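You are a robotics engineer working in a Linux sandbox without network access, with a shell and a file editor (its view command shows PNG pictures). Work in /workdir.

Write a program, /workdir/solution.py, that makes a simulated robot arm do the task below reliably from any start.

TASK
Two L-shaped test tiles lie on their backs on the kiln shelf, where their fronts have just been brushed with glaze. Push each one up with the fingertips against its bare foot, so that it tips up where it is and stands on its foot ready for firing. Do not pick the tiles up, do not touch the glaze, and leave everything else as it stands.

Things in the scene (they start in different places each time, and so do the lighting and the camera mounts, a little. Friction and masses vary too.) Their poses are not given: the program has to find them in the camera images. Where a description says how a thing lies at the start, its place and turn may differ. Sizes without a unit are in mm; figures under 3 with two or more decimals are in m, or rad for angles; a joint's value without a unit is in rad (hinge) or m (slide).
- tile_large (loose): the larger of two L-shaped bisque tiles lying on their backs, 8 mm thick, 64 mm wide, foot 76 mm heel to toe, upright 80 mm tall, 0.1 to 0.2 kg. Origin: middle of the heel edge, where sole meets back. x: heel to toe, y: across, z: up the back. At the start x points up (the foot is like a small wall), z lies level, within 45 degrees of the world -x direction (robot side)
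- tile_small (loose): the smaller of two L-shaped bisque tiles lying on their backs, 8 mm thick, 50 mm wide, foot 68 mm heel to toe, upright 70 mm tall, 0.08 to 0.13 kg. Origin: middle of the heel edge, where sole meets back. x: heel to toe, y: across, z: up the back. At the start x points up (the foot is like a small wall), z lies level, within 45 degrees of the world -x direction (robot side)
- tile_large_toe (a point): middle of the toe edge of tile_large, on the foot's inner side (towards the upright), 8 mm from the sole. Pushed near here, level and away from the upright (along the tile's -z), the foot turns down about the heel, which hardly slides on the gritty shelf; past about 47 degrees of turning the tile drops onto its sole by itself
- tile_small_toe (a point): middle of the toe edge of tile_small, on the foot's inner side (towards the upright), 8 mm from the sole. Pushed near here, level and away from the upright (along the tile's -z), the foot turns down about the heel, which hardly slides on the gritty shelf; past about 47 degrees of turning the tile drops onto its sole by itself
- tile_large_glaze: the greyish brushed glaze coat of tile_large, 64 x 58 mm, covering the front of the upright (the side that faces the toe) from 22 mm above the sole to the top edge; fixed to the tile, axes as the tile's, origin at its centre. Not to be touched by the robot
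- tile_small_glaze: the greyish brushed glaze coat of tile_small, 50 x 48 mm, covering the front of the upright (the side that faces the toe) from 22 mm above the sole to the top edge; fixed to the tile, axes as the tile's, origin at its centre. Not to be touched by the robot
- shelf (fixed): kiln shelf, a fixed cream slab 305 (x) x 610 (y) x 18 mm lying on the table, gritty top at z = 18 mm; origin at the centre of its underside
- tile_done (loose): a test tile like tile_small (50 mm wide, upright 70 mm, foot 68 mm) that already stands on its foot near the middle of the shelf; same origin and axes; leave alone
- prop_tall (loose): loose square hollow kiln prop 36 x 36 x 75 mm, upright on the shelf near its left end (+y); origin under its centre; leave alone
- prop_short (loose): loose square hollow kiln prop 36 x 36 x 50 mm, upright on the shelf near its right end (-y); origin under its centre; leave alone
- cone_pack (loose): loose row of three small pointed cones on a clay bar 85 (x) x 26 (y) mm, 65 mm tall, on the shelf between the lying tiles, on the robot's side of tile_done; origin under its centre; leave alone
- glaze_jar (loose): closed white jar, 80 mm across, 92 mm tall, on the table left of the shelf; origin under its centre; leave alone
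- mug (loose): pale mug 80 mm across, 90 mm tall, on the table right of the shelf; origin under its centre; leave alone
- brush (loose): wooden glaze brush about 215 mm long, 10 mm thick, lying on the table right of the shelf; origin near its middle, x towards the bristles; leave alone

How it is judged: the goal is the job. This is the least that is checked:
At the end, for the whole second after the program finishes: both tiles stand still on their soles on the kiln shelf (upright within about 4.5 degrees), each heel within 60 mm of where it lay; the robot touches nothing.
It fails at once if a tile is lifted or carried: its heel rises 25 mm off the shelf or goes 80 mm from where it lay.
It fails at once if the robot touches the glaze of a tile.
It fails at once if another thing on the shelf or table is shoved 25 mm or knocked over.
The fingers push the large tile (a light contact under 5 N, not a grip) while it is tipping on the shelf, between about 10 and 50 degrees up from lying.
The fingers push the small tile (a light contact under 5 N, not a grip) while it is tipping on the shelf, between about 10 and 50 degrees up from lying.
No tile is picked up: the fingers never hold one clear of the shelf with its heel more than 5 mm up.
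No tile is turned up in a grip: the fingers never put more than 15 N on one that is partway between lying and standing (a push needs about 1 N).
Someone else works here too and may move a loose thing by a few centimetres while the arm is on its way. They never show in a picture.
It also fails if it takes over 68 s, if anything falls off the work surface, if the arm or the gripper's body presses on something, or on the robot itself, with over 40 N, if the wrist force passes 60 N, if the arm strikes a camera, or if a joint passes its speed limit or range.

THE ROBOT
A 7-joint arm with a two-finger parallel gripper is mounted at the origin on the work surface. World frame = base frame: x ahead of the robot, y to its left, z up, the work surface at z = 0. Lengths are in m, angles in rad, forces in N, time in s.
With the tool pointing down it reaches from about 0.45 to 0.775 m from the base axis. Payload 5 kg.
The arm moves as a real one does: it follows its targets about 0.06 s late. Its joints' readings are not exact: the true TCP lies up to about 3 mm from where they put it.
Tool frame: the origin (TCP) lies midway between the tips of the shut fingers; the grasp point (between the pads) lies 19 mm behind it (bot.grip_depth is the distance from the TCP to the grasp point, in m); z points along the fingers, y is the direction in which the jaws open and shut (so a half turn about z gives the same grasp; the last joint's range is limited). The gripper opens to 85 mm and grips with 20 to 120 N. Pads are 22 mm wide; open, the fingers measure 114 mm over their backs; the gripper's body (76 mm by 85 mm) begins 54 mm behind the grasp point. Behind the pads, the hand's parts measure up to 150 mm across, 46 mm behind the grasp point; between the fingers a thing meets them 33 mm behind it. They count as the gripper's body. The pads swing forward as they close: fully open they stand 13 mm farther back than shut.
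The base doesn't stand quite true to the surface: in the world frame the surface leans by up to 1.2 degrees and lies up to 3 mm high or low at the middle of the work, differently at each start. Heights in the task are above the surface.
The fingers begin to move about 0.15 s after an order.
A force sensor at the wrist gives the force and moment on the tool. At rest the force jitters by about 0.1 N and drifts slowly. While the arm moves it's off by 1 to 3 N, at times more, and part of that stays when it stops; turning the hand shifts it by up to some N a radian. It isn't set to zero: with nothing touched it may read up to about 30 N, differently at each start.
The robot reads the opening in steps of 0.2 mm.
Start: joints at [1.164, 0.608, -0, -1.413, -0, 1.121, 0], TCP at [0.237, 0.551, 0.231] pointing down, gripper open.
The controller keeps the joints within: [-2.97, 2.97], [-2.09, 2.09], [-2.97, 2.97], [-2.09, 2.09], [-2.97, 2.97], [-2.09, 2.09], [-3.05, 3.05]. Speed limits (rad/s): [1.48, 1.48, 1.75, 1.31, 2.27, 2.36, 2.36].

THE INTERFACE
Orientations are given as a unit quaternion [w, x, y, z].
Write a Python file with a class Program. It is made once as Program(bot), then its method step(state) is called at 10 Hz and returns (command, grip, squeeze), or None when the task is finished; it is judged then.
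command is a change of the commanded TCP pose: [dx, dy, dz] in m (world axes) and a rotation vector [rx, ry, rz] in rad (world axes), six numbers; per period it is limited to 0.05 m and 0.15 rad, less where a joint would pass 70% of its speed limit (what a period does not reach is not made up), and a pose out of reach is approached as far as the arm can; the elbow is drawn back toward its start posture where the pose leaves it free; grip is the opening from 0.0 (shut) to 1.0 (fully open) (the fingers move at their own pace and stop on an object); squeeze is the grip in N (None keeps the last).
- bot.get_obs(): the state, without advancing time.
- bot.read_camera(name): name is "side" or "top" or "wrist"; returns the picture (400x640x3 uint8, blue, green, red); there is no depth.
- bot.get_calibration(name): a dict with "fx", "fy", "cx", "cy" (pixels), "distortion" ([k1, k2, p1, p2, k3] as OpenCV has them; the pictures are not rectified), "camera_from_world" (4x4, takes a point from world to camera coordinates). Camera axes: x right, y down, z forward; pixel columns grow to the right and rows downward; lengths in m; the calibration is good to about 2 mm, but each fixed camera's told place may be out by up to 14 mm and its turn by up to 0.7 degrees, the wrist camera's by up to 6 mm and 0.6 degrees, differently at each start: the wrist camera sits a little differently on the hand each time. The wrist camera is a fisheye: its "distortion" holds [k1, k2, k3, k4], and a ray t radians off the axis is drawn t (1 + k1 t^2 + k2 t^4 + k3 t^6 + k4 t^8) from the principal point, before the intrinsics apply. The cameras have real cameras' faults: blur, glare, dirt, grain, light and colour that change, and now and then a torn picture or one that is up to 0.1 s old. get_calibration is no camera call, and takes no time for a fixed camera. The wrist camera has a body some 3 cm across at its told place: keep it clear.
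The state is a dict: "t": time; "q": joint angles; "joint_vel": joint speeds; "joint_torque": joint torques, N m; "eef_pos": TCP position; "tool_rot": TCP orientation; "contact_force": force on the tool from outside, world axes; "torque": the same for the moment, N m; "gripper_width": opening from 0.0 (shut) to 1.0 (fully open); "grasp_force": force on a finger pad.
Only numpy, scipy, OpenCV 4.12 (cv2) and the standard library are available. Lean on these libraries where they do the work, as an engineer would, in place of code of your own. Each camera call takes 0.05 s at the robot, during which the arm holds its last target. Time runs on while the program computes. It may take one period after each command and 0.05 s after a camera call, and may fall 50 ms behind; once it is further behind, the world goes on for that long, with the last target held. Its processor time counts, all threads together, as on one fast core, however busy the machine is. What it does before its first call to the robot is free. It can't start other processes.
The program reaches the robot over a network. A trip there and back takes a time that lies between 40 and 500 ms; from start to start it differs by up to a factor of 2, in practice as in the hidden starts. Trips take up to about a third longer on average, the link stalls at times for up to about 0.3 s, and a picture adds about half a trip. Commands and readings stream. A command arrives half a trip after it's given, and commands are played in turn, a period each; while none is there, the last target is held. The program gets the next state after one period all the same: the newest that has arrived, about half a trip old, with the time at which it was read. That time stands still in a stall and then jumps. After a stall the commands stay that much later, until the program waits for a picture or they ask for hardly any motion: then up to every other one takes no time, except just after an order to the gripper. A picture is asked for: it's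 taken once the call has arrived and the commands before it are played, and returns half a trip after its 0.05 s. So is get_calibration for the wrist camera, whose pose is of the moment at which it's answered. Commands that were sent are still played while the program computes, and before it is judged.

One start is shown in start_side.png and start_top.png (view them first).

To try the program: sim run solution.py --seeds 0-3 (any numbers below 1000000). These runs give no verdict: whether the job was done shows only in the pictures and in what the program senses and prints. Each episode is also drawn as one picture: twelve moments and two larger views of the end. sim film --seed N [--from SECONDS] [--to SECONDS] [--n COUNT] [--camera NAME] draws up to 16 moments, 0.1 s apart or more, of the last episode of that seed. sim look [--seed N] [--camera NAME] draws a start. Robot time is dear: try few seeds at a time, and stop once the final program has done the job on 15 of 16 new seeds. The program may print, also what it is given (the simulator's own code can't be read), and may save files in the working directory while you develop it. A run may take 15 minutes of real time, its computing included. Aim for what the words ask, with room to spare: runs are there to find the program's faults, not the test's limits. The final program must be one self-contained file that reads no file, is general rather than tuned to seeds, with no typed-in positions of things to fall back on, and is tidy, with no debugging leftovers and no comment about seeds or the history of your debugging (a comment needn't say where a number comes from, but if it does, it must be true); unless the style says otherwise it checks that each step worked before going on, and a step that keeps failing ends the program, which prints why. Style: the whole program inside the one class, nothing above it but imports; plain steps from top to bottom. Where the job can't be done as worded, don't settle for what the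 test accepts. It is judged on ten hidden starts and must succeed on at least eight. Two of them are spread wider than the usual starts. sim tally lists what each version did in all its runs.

View /workdir/start_side.png

View /workdir/start_top.png

```bash
cd /workdir; ls -la; sim --help; sim run --help; sim look --help; sim film --help; nproc; python3 -c "import cv2,scipy,numpy;print(cv2.__version__,scipy.__version__,numpy.__version__)"
```

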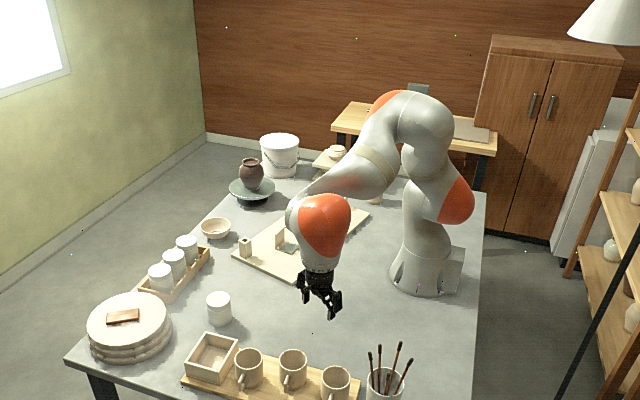

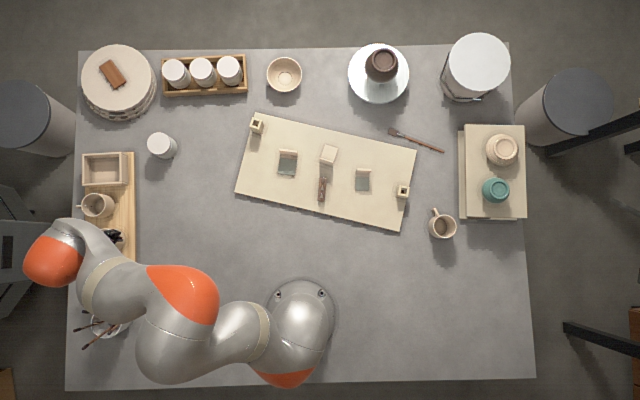

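```text
total 720
drwxr-xr-x  3 agent agent   4096 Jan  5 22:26 .
drwxr-xr-x 23 root  root    4096 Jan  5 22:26 ..
drwxr-xr-x  2 agent agent   4096 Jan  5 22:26 pics
-rw-r--r--  1 agent agent 403880 Jan  1  1970 start_side.png
-rw-r--r--  1 agent agent 317287 Jan  1  1970 start_top.png
usage: sim [-h] {run,look,film,tally} ...

positional arguments:
  {run,look,film,tally}

options:
  -h, --help            show this help message and exit
usage: sim run [-h] [--seeds SEEDS] [--film] program

positional arguments:
  program

options:
  -h, --help     show this help message and exit
  --seeds SEEDS
  --film
usage: sim look [-h] [--seed SEED] [--camera CAMERA]

options:
  -h, --help       show this help message and exit
  --seed SEED
  --camera CAMERA
usage: sim film [-h] [--seed SEED] [--from START] [--to STOP] [--n N]
                [--camera CAMERA]

options:
  -h, --help       show this help message and exit
  --seed SEED
  --from START
  --to STOP
  --n N
  --camera CAMERA
4
4.12.0 1.16.1 2.3.5
```

```bash
cd /workdir; ls pics; sim look --seed 0 --camera wrist; sim look --seed 1 --camera top;  sim look --seed 2; sim tally; ls pics; python3 -c "
import cv2
a=cv2.imread('start_top.png');cv2.imwrite('z.png',cv2.resize(a[100:240,220:430],None,fx=6,fy=6,interpolation=cv2.INTER_CUBIC))"
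```

View /workdir/z.png

```text
picture: /workdir/pics/look_1.png
picture: /workdir/pics/look_2.png
picture: /workdir/pics/look_3.png
no runs yet
look_1.png
look_2.png
look_3.png
```

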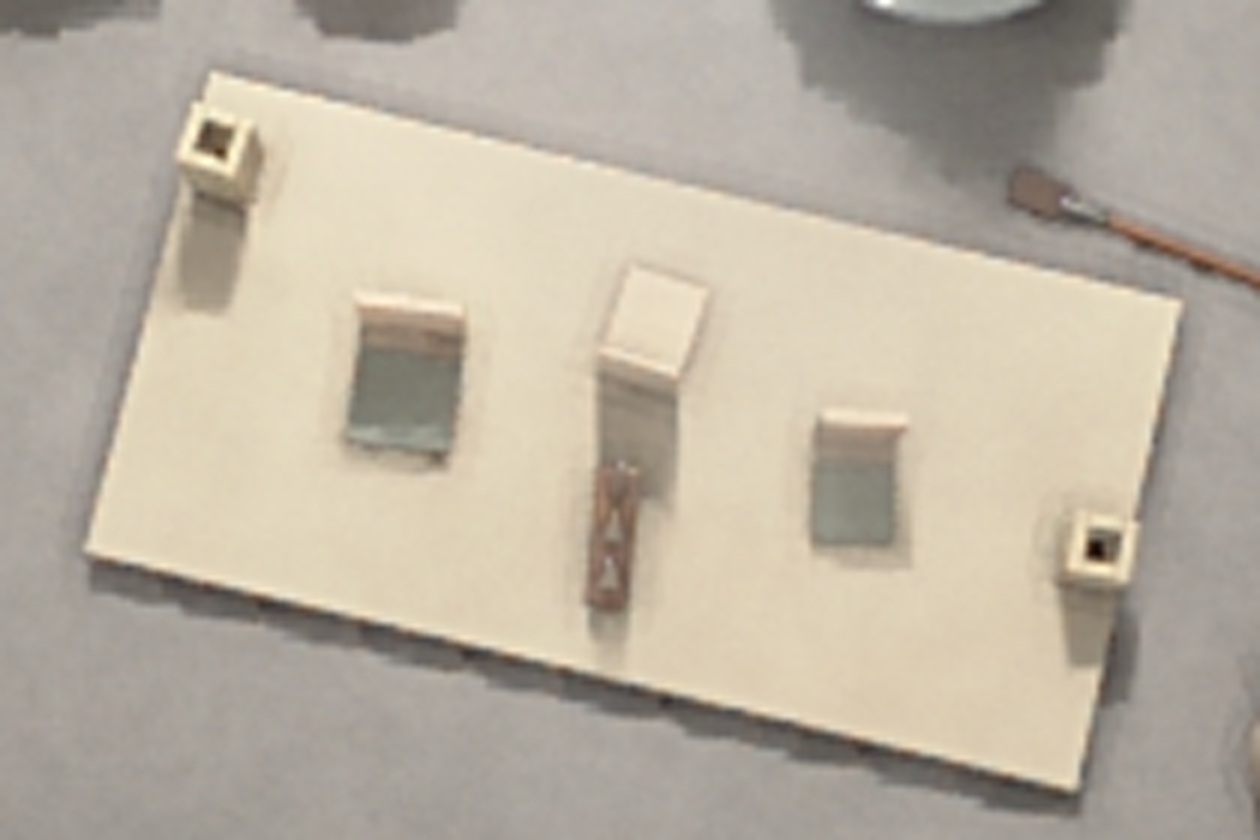

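View /workdir/pics/look_1.png

View /workdir/pics/look_2.png

View /workdir/pics/look_3.png

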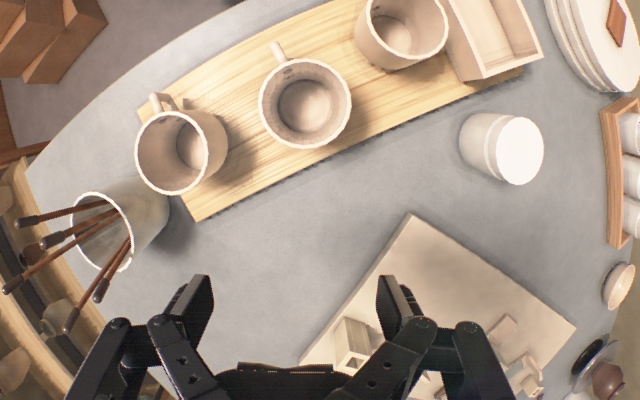

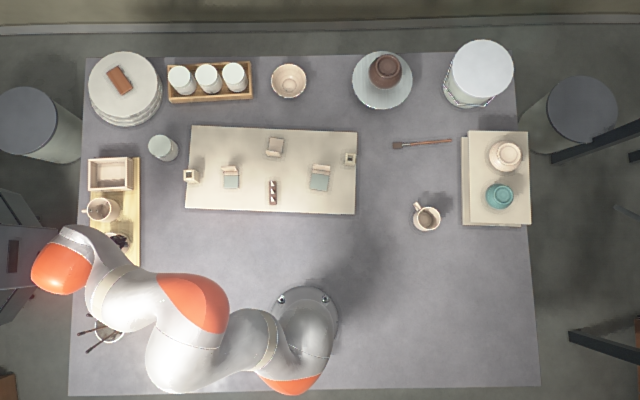

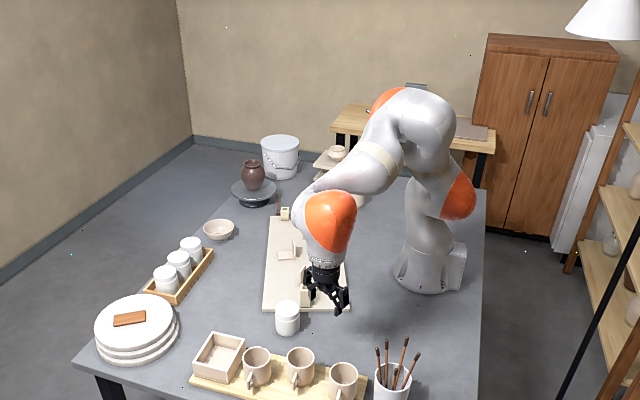

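```bash
cd /workdir; mkdir -p tops; time (for s in $(seq 0 39); do p=$(sim look --seed $s --camera top | awk '{print $2}'); cp $p tops/$s.png; done); python3 -c "
import cv2,numpy as np
for k in range(2):
  ims=[cv2.putText(cv2.resize(cv2.imread(f'tops/{s}.png')[85:255,160:450],None,fx=1.6,fy=1.6,interpolation=cv2.INTER_CUBIC),str(s),(5,20),0,.7,(0,0,255),2) for s in range(k*20,k*20+20)]
  cv2.imwrite(f'z{k}.png',np.vstack([np.hstack(ims[i*4:i*4+4]) for i in range(5)]))"
```

View /workdir/z0.png

View /workdir/z1.png

```text

real	1m19.727s
user	0m1.228s
sys	0m0.385s
```

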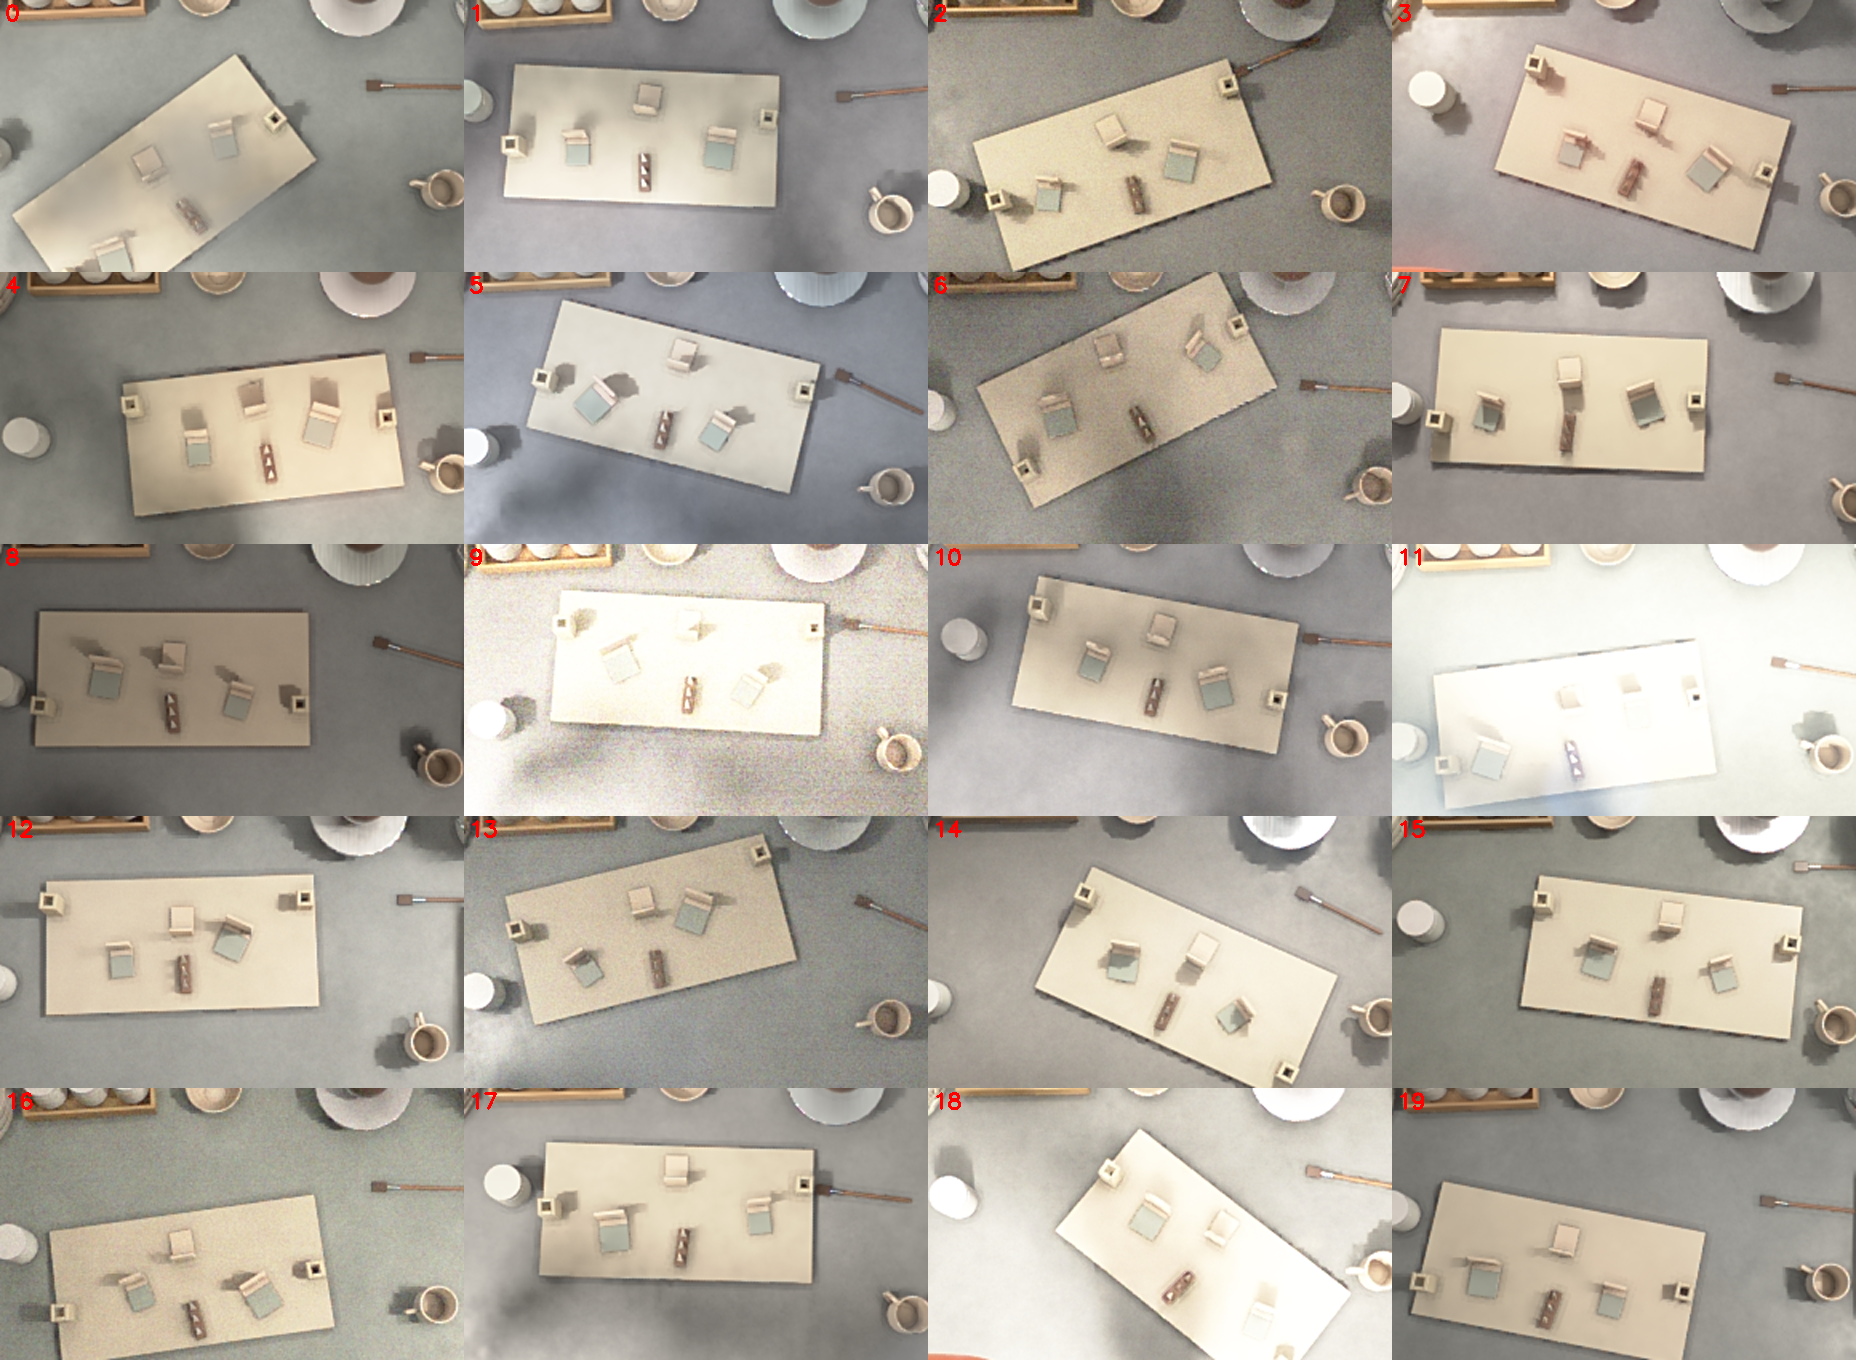

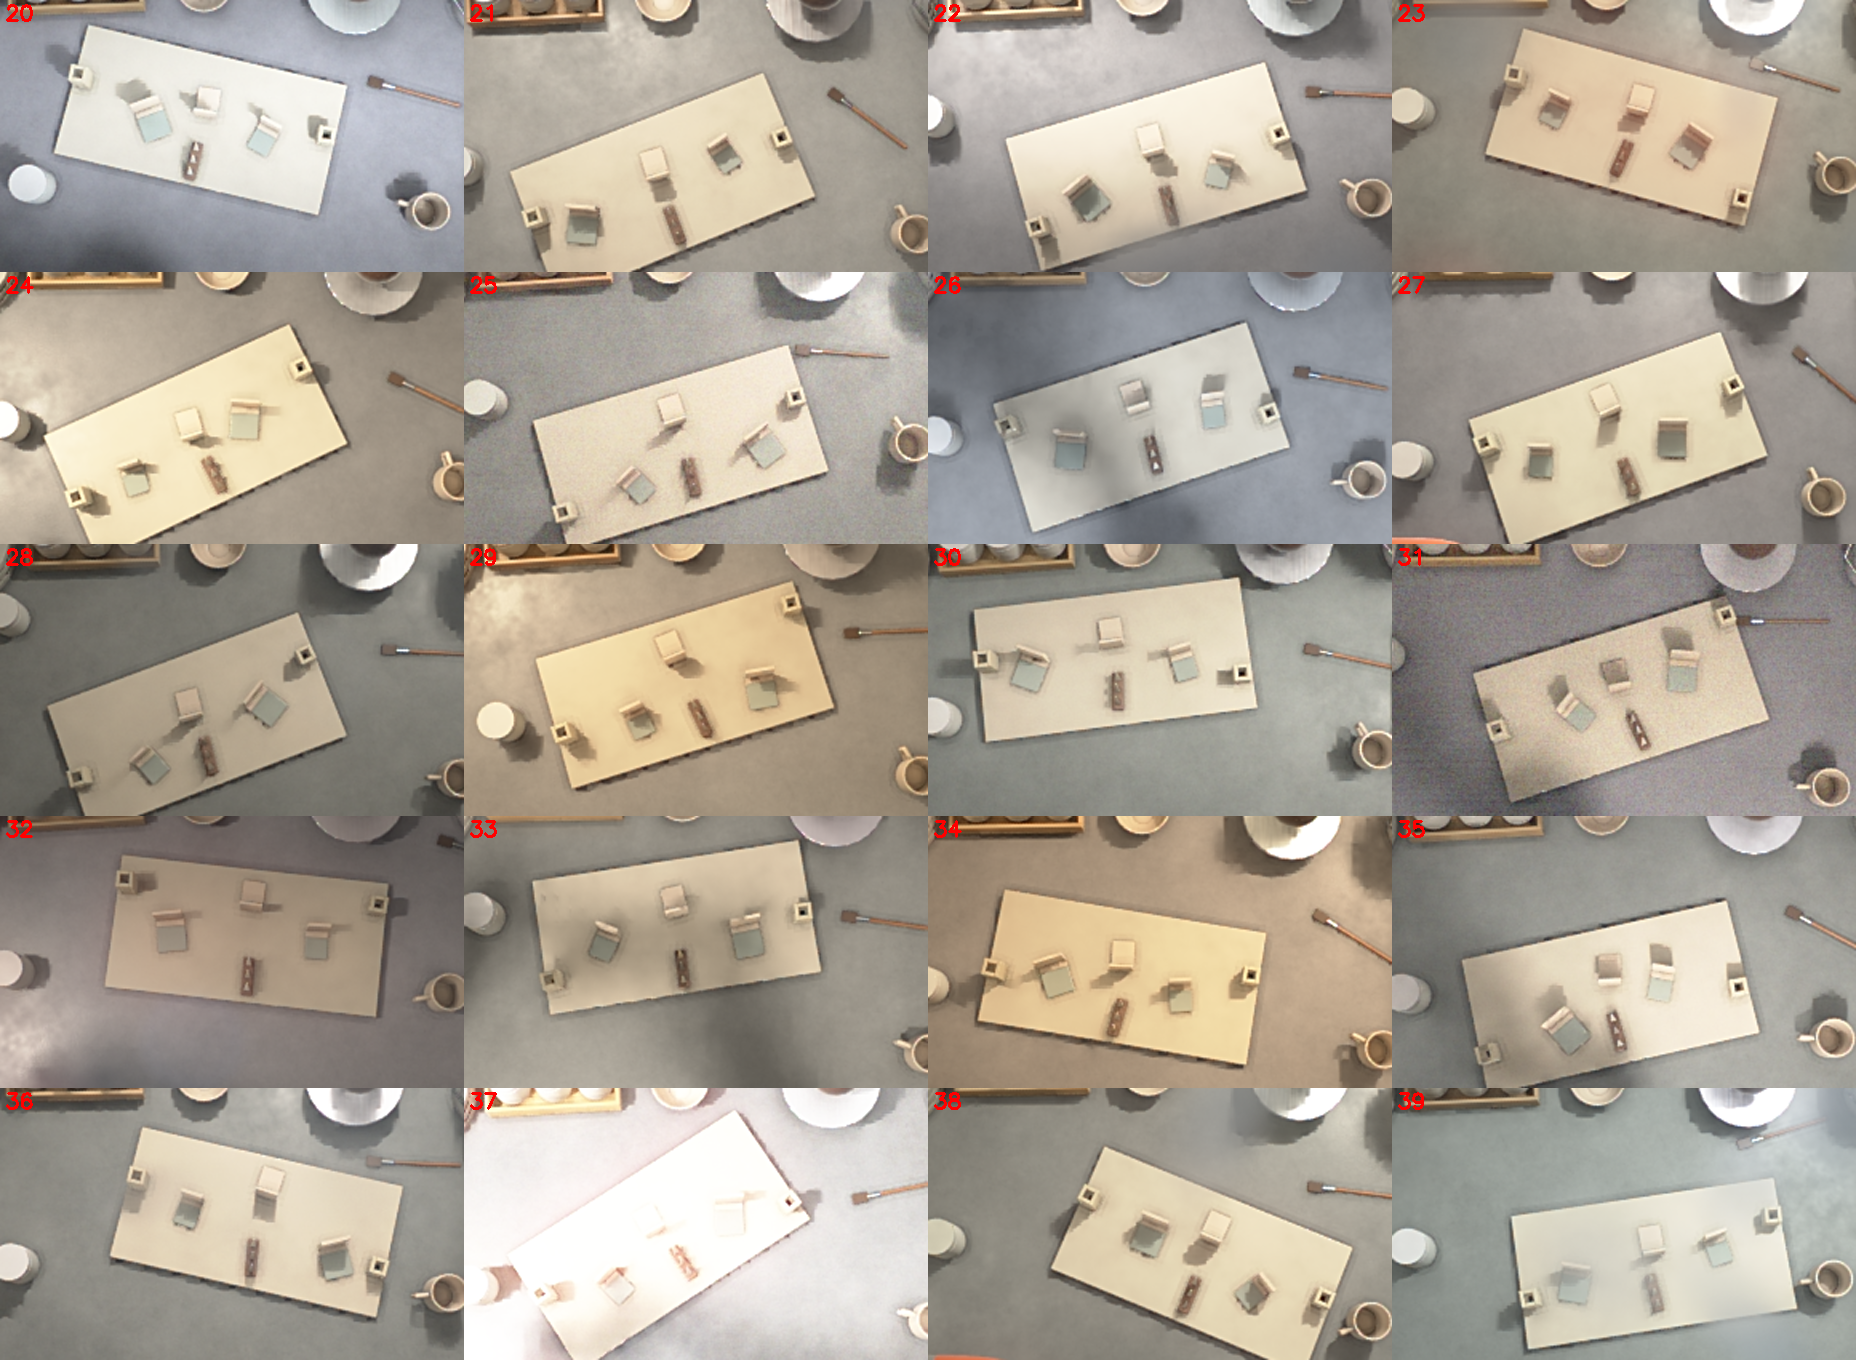

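```bash
cd /workdir; mkdir -p wr; for s in $(seq 0 39); do p=$(sim look --seed $s --camera wrist | awk '{print $2}'); cp $p wr/$s.png; done; python3 -c "
import cv2,numpy as np
ims=[cv2.putText(cv2.resize(cv2.imread(f'wr/{s}.png'),None,fx=.55,fy=.55,interpolation=cv2.INTER_AREA),str(s),(5,20),0,.7,(0,0,255),2) for s in range(40)]
cv2.imwrite(f'z0.png',np.vstack([np.hstack(ims[i*5:i*5+5]) for i in range(8)]))"
```

View /workdir/z0.png

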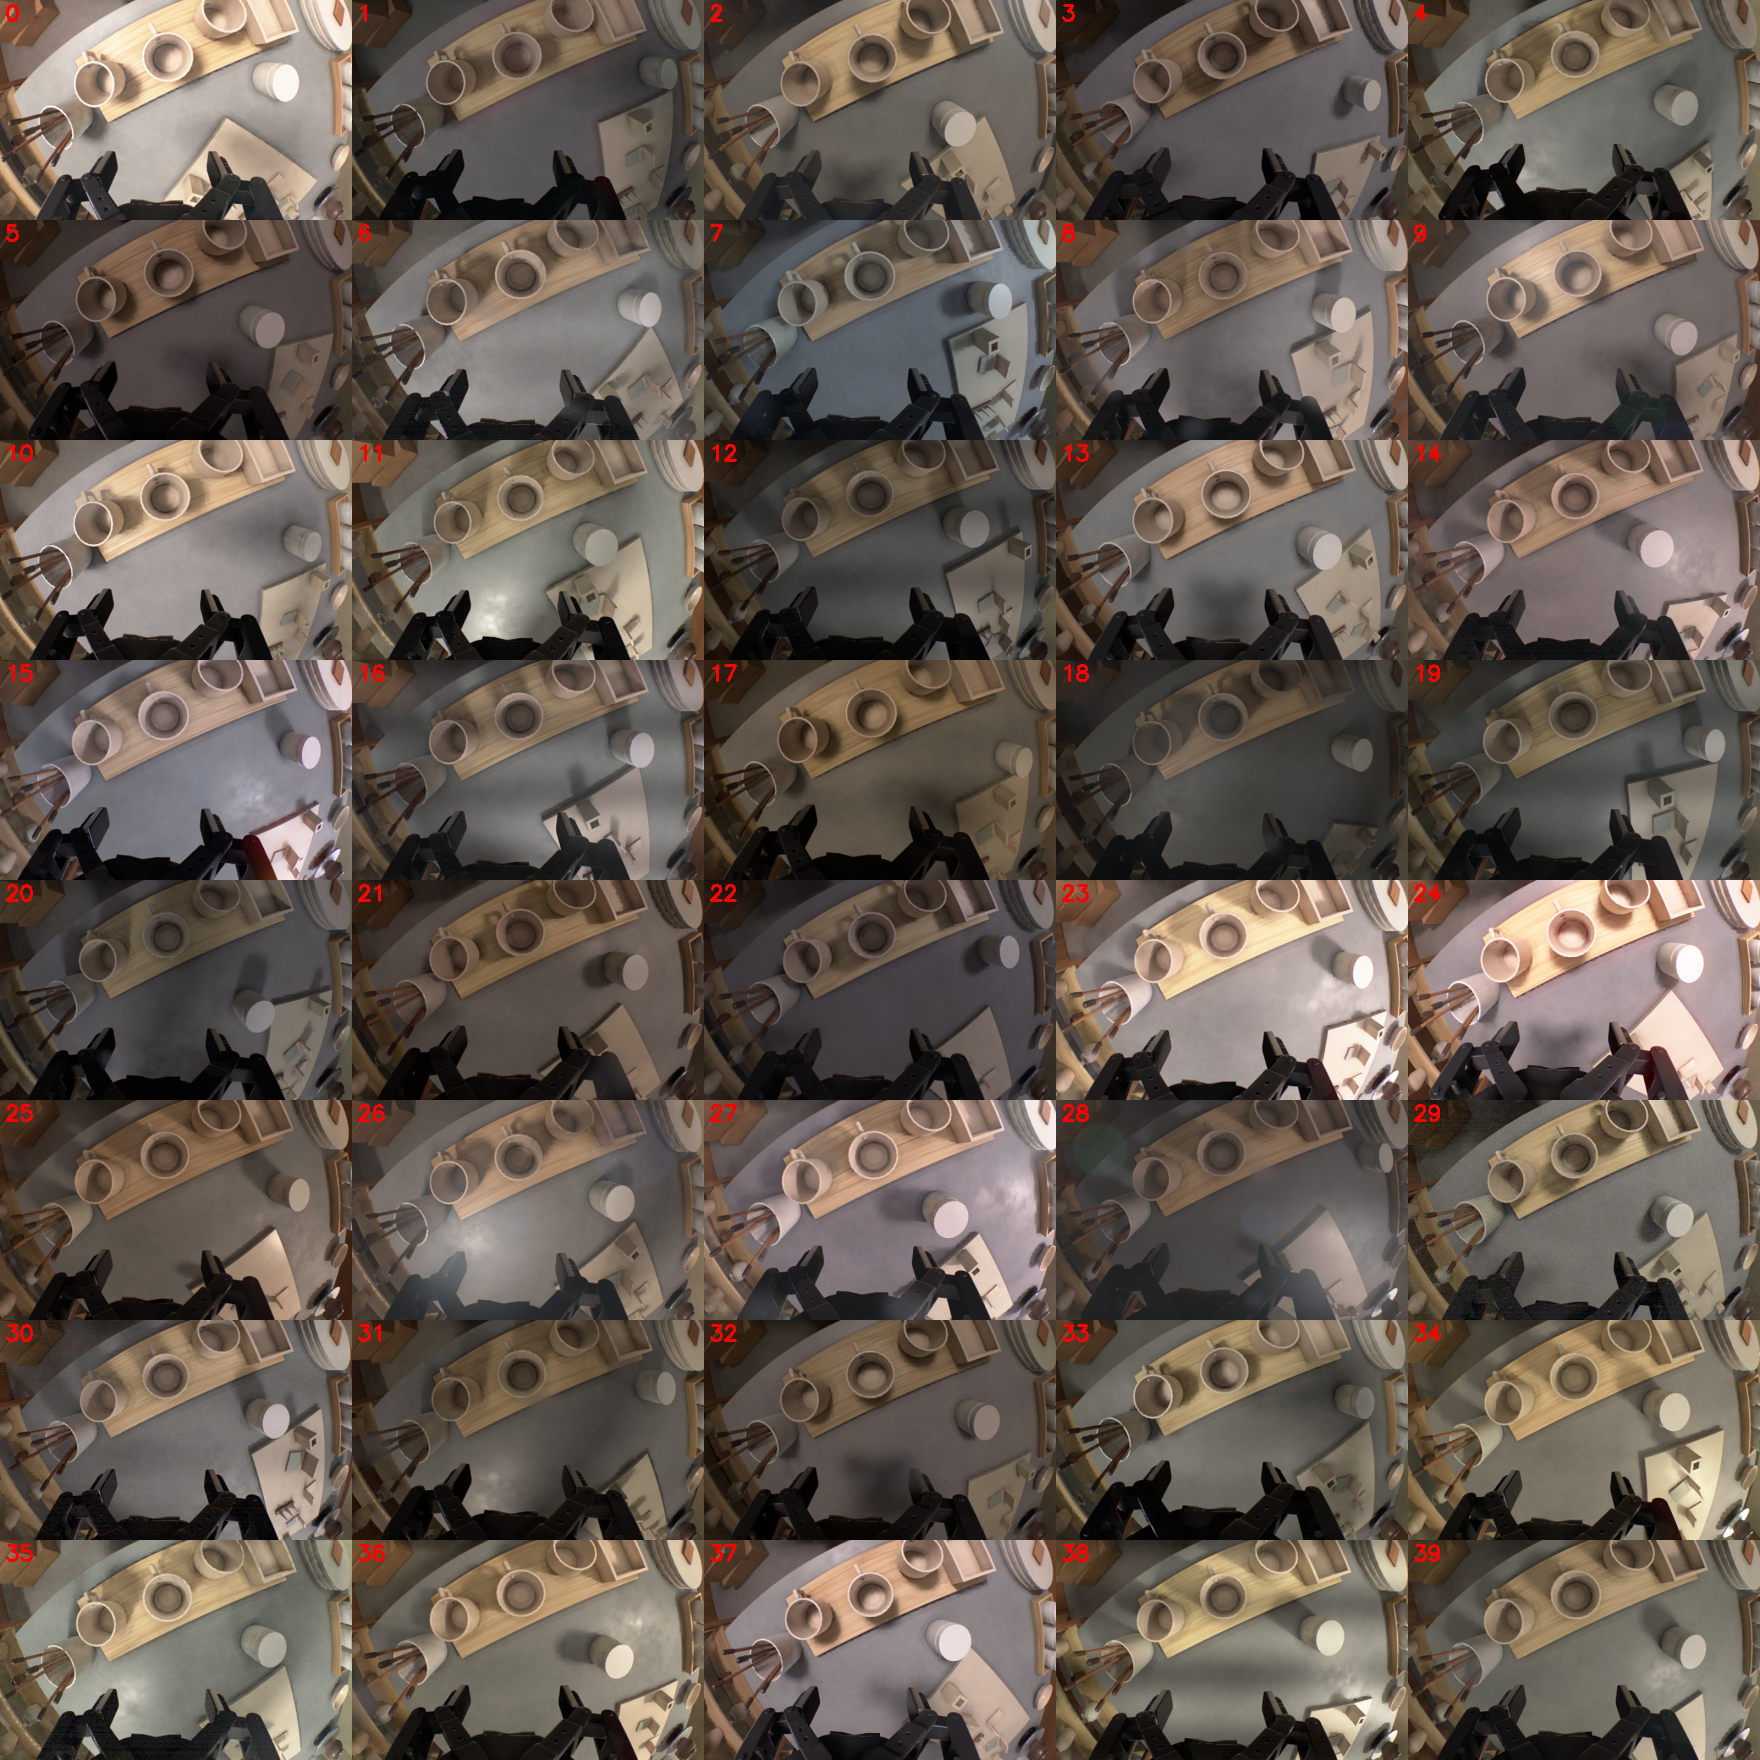

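```bash
cd /workdir; mkdir -p data; cat > probe.py <<'E'
import numpy as np, cv2, pickle, time
from scipy.spatial.transform import Rotation as R
class Program:
    def __init__(s,bot):
        s.bot=bot; s.g=s.run(); s.log=[]; s.grip=0.
    def step(s,st):
        s.st=st
        return next(s.g,None)
    def shot(s,name,tag):
        t0=s.bot.get_obs()['t']
        im=s.bot.read_camera(name); t1=s.bot.get_obs()['t']; o=s.bot.get_obs(); c=s.bot.get_calibration(name); t2=s.bot.get_obs()['t']
        s.log.append(dict(name=name,tag=tag,im=im,cal=c,obs=o))
        print(name,tag,t0,t1,t2,np.round(o['eef_pos'],4),np.round(s.p,4),np.round(o['q'],2))
        if name=='wrist':
            T=np.eye(4);T[:3,:3]=R.from_quat(o['tool_rot'],scalar_first=True).as_matrix();T[:3,3]=o['eef_pos']
            X=np.linalg.inv(np.array(c['camera_from_world'])@T); print(np.round(X[:3,3],4),np.round(R.from_matrix(X[:3,:3]).as_rotvec(),4))
    def move(s,p,r,T):
        p0,r0=s.p,s.r; d=(r*r0.inv()).as_rotvec(); n=int(T*10)
        f=(1-np.cos(np.linspace(0,np.pi,n+1)))/2
        for k in np.diff(f): yield np.r_[(p-p0)*k,d*k],s.grip,20
        s.p,s.r=np.array(p),r
        for k in range(3): yield np.zeros(6),s.grip,20
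    def run(s):
        s.p=np.array(s.st['eef_pos']); s.r=R.from_quat(s.st['tool_rot'],scalar_first=True)
        print(s.st, s.r.as_matrix().round(2))
        for n in('top','side','wrist'):
            s.shot(n,'start'); print(s.log[-1]['cal'])
        r0=R.from_euler('z',-1.164)*s.r
        yield from s.move(np.array([.5,0.0,.25]),r0,3)
        s.shot('wrist','a')
        r1=R.from_euler('z',np.pi/2)*r0
        yield from s.move(np.array([.55,0.0,.25]),r1,2)
        s.shot('wrist','b')
        yield from s.move(np.array([.55,-.15,.14]),r1,2)
        s.shot('wrist','c')
        yield from s.move(np.array([.55,.2,.14]),r1,2)
        s.shot('wrist','d');s.shot('side','d')
        pickle.dump(s.log,open('data/probe.pkl','wb'))
E
time sim run probe.py --seeds 1; python3 -c "
import pickle,cv2,numpy as np
L=pickle.load(open('data/probe.pkl','rb'))[2:]
cv2.imwrite('z.png',np.vstack([np.hstack([l['im'] for l in L[i:i+2]]) for i in (0,2,4)]))"
```

View /workdir/z.png

```text
seed 1: ran (14.01 s)
  peaks (forces smoothed over 0.04 s; joint_speed as a share of its limit): {'wrist_N': 2.59, 'joint_speed': 0.48}
  printed:
    {'t': 0.0, 'q': array([ 1.16400191e+00,  6.07805134e-01,  2.04066298e-06, -1.41320721e+00,
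            3.24318937e-06,  1.12060525e+00, -4.62778946e-06]), 'joint_vel': array([-1.14793868e-03, -2.10718864e-05,  1.33819522e-03,  1.06700930e-03,
            6.24165309e-04,  1.01334812e-03,  6.35112864e-04]), 'joint_torque': array([-9.28653444e-01, -5.77691800e+01, -8.75470241e-01,  2.41308273e+01,
           -6.39377637e-01,  7.93962879e-03,  5.57725071e-02]), 'eef_pos': array([0.23739142, 0.55102056, 0.23131542]), 'tool_rot': array([ 5.14779742e-06,  8.35363060e-01,  5.49698606e-01, -1.15390925e-05]), 'contact_force': array([ 1.26080642, -8.59307095, -3.82591108]), 'torque': array([-0.0879678 ,  0.02401016, -0.10551144]), 'grasp_force': 0.0, 'gripper_width': 1.0000585480093676} [[ 0.4   0.92 -0.  ]
     [ 0.92 -0.4  -0.  ]
     [-0.   -0.   -1.  ]]
    top start 0.0 0.1667 0.1667 [0.2374 0.551  0.2313] [0.2374 0.551  0.2313] [ 1.16  0.61 -0.   -1.41  0.    1.12 -0.  ]
    {'fx': 473.9, 'fy': 473.9, 'cx': 315.3, 'cy': 176.3, 'distortion': array([ 0.16, -0.22,  0.  ,  0.  ,  0.  ]), 'camera_from_world': array([[-0.02018546, -0.99976663, -0.00769577, -0.01974231],
           [-0.99127242,  0.02101575, -0.13014353,  0.4920068 ],
           [ 0.13027489,  0.0050016 , -0.9914653 ,  1.67932037],
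           [ 0.        ,  0.        ,  0.        ,  1.        ]])}
    side start 0.1667 0.4 0.4 [0.2374 0.551  0.2313] [0.2374 0.551  0.2313] [ 1.16  0.61  0.   -1.41  0.    1.12 -0.  ]
    {'fx': 471.7, 'fy': 471.7, 'cx': 305.7, 'cy': 223.39999999999998, 'distortion': array([-0.0166,  0.    ,  0.    ,  0.    ,  0.    ]), 'camera_from_world': array([[-9.53792214e-01, -3.00465264e-01,  1.01855177e-03,
             4.53274513e-01],
           [-1.63741326e-01,  5.16929611e-01, -8.40221730e-01,
             1.72698184e-01],
           [ 2.51930925e-01, -8.01563723e-01, -5.42242018e-01,
             1.81397039e+00],
           [ 0.00000000e+00,  0.00000000e+00,  0.00000000e+00,
             1.00000000e+00]])}
    wrist start 0.4 0.625 0.75 [0.2374 0.551  0.2313] [0.2374 0.551  0.2313] [ 1.16  0.61 -0.   -1.41 -0.    1.12 -0.  ]
    [ 0.0809  0.0118 -0.1424] [-0.2515 -0.2514  1.5557]
    {'fx': 300.204, 'fy': 300.412, 'cx': 310.648, 'cy': 212.256, 'distortion': array([-0.02291,  0.00038, -0.00085, -0.00023]), 'camera_from_world': array([[ 9.18577652e-01, -3.95240551e-01, -5.82588405e-05,
            -1.20809556e-02],
           [-3.75101102e-01, -8.71818037e-01,  3.15011863e-01,
             5.28453355e-01],
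           [-1.24556253e-01, -2.89341004e-01, -9.49087732e-01,
             5.69160456e-01],
           [ 0.00000000e+00,  0.00000000e+00,  0.00000000e+00,
             1.00000000e+00]])}
    wrist a 4.05 4.3 4.4167 [ 0.5  -0.    0.25] [0.5  0.   0.25] [ 0.22  0.39 -0.28 -1.72  0.12  1.05 -0.1 ]
    [ 0.0808  0.0118 -0.1424] [-0.2515 -0.2515  1.5557]
    wrist b 6.725 6.9667 7.0917 [0.55 0.   0.25] [0.55 0.   0.25] [-0.05  0.48  0.08 -1.56 -0.04  1.1  -1.54]
    [ 0.0809  0.0118 -0.1424] [-0.2515 -0.2514  1.5556]
    wrist c 9.3917 9.625 9.75 [ 0.55 -0.15  0.14] [ 0.55 -0.15  0.14] [-0.27  0.66  0.01 -1.59 -0.01  0.89 -1.83]
    [ 0.0809  0.0118 -0.1424] [-0.2515 -0.2514  1.5557]
    wrist d 12.05 12.2917 12.425 [0.55 0.2  0.14] [0.55 0.2  0.14] [ 0.33  0.69  0.03 -1.53 -0.02  0.92 -1.21]
    [ 0.0809  0.0118 -0.1424] [-0.2515 -0.2515  1.5556]
    side d 12.425 12.6583 12.6583 [0.55 0.2  0.14] [0.55 0.2  0.14] [ 0.33  0.69  0.03 -1.53 -0.02  0.92 -1.21]
seed 1 drawn, picture: /workdir/pics/film_1_1.png
1 run

real	0m14.014s
user	0m0.030s
sys	0m0.001s
```

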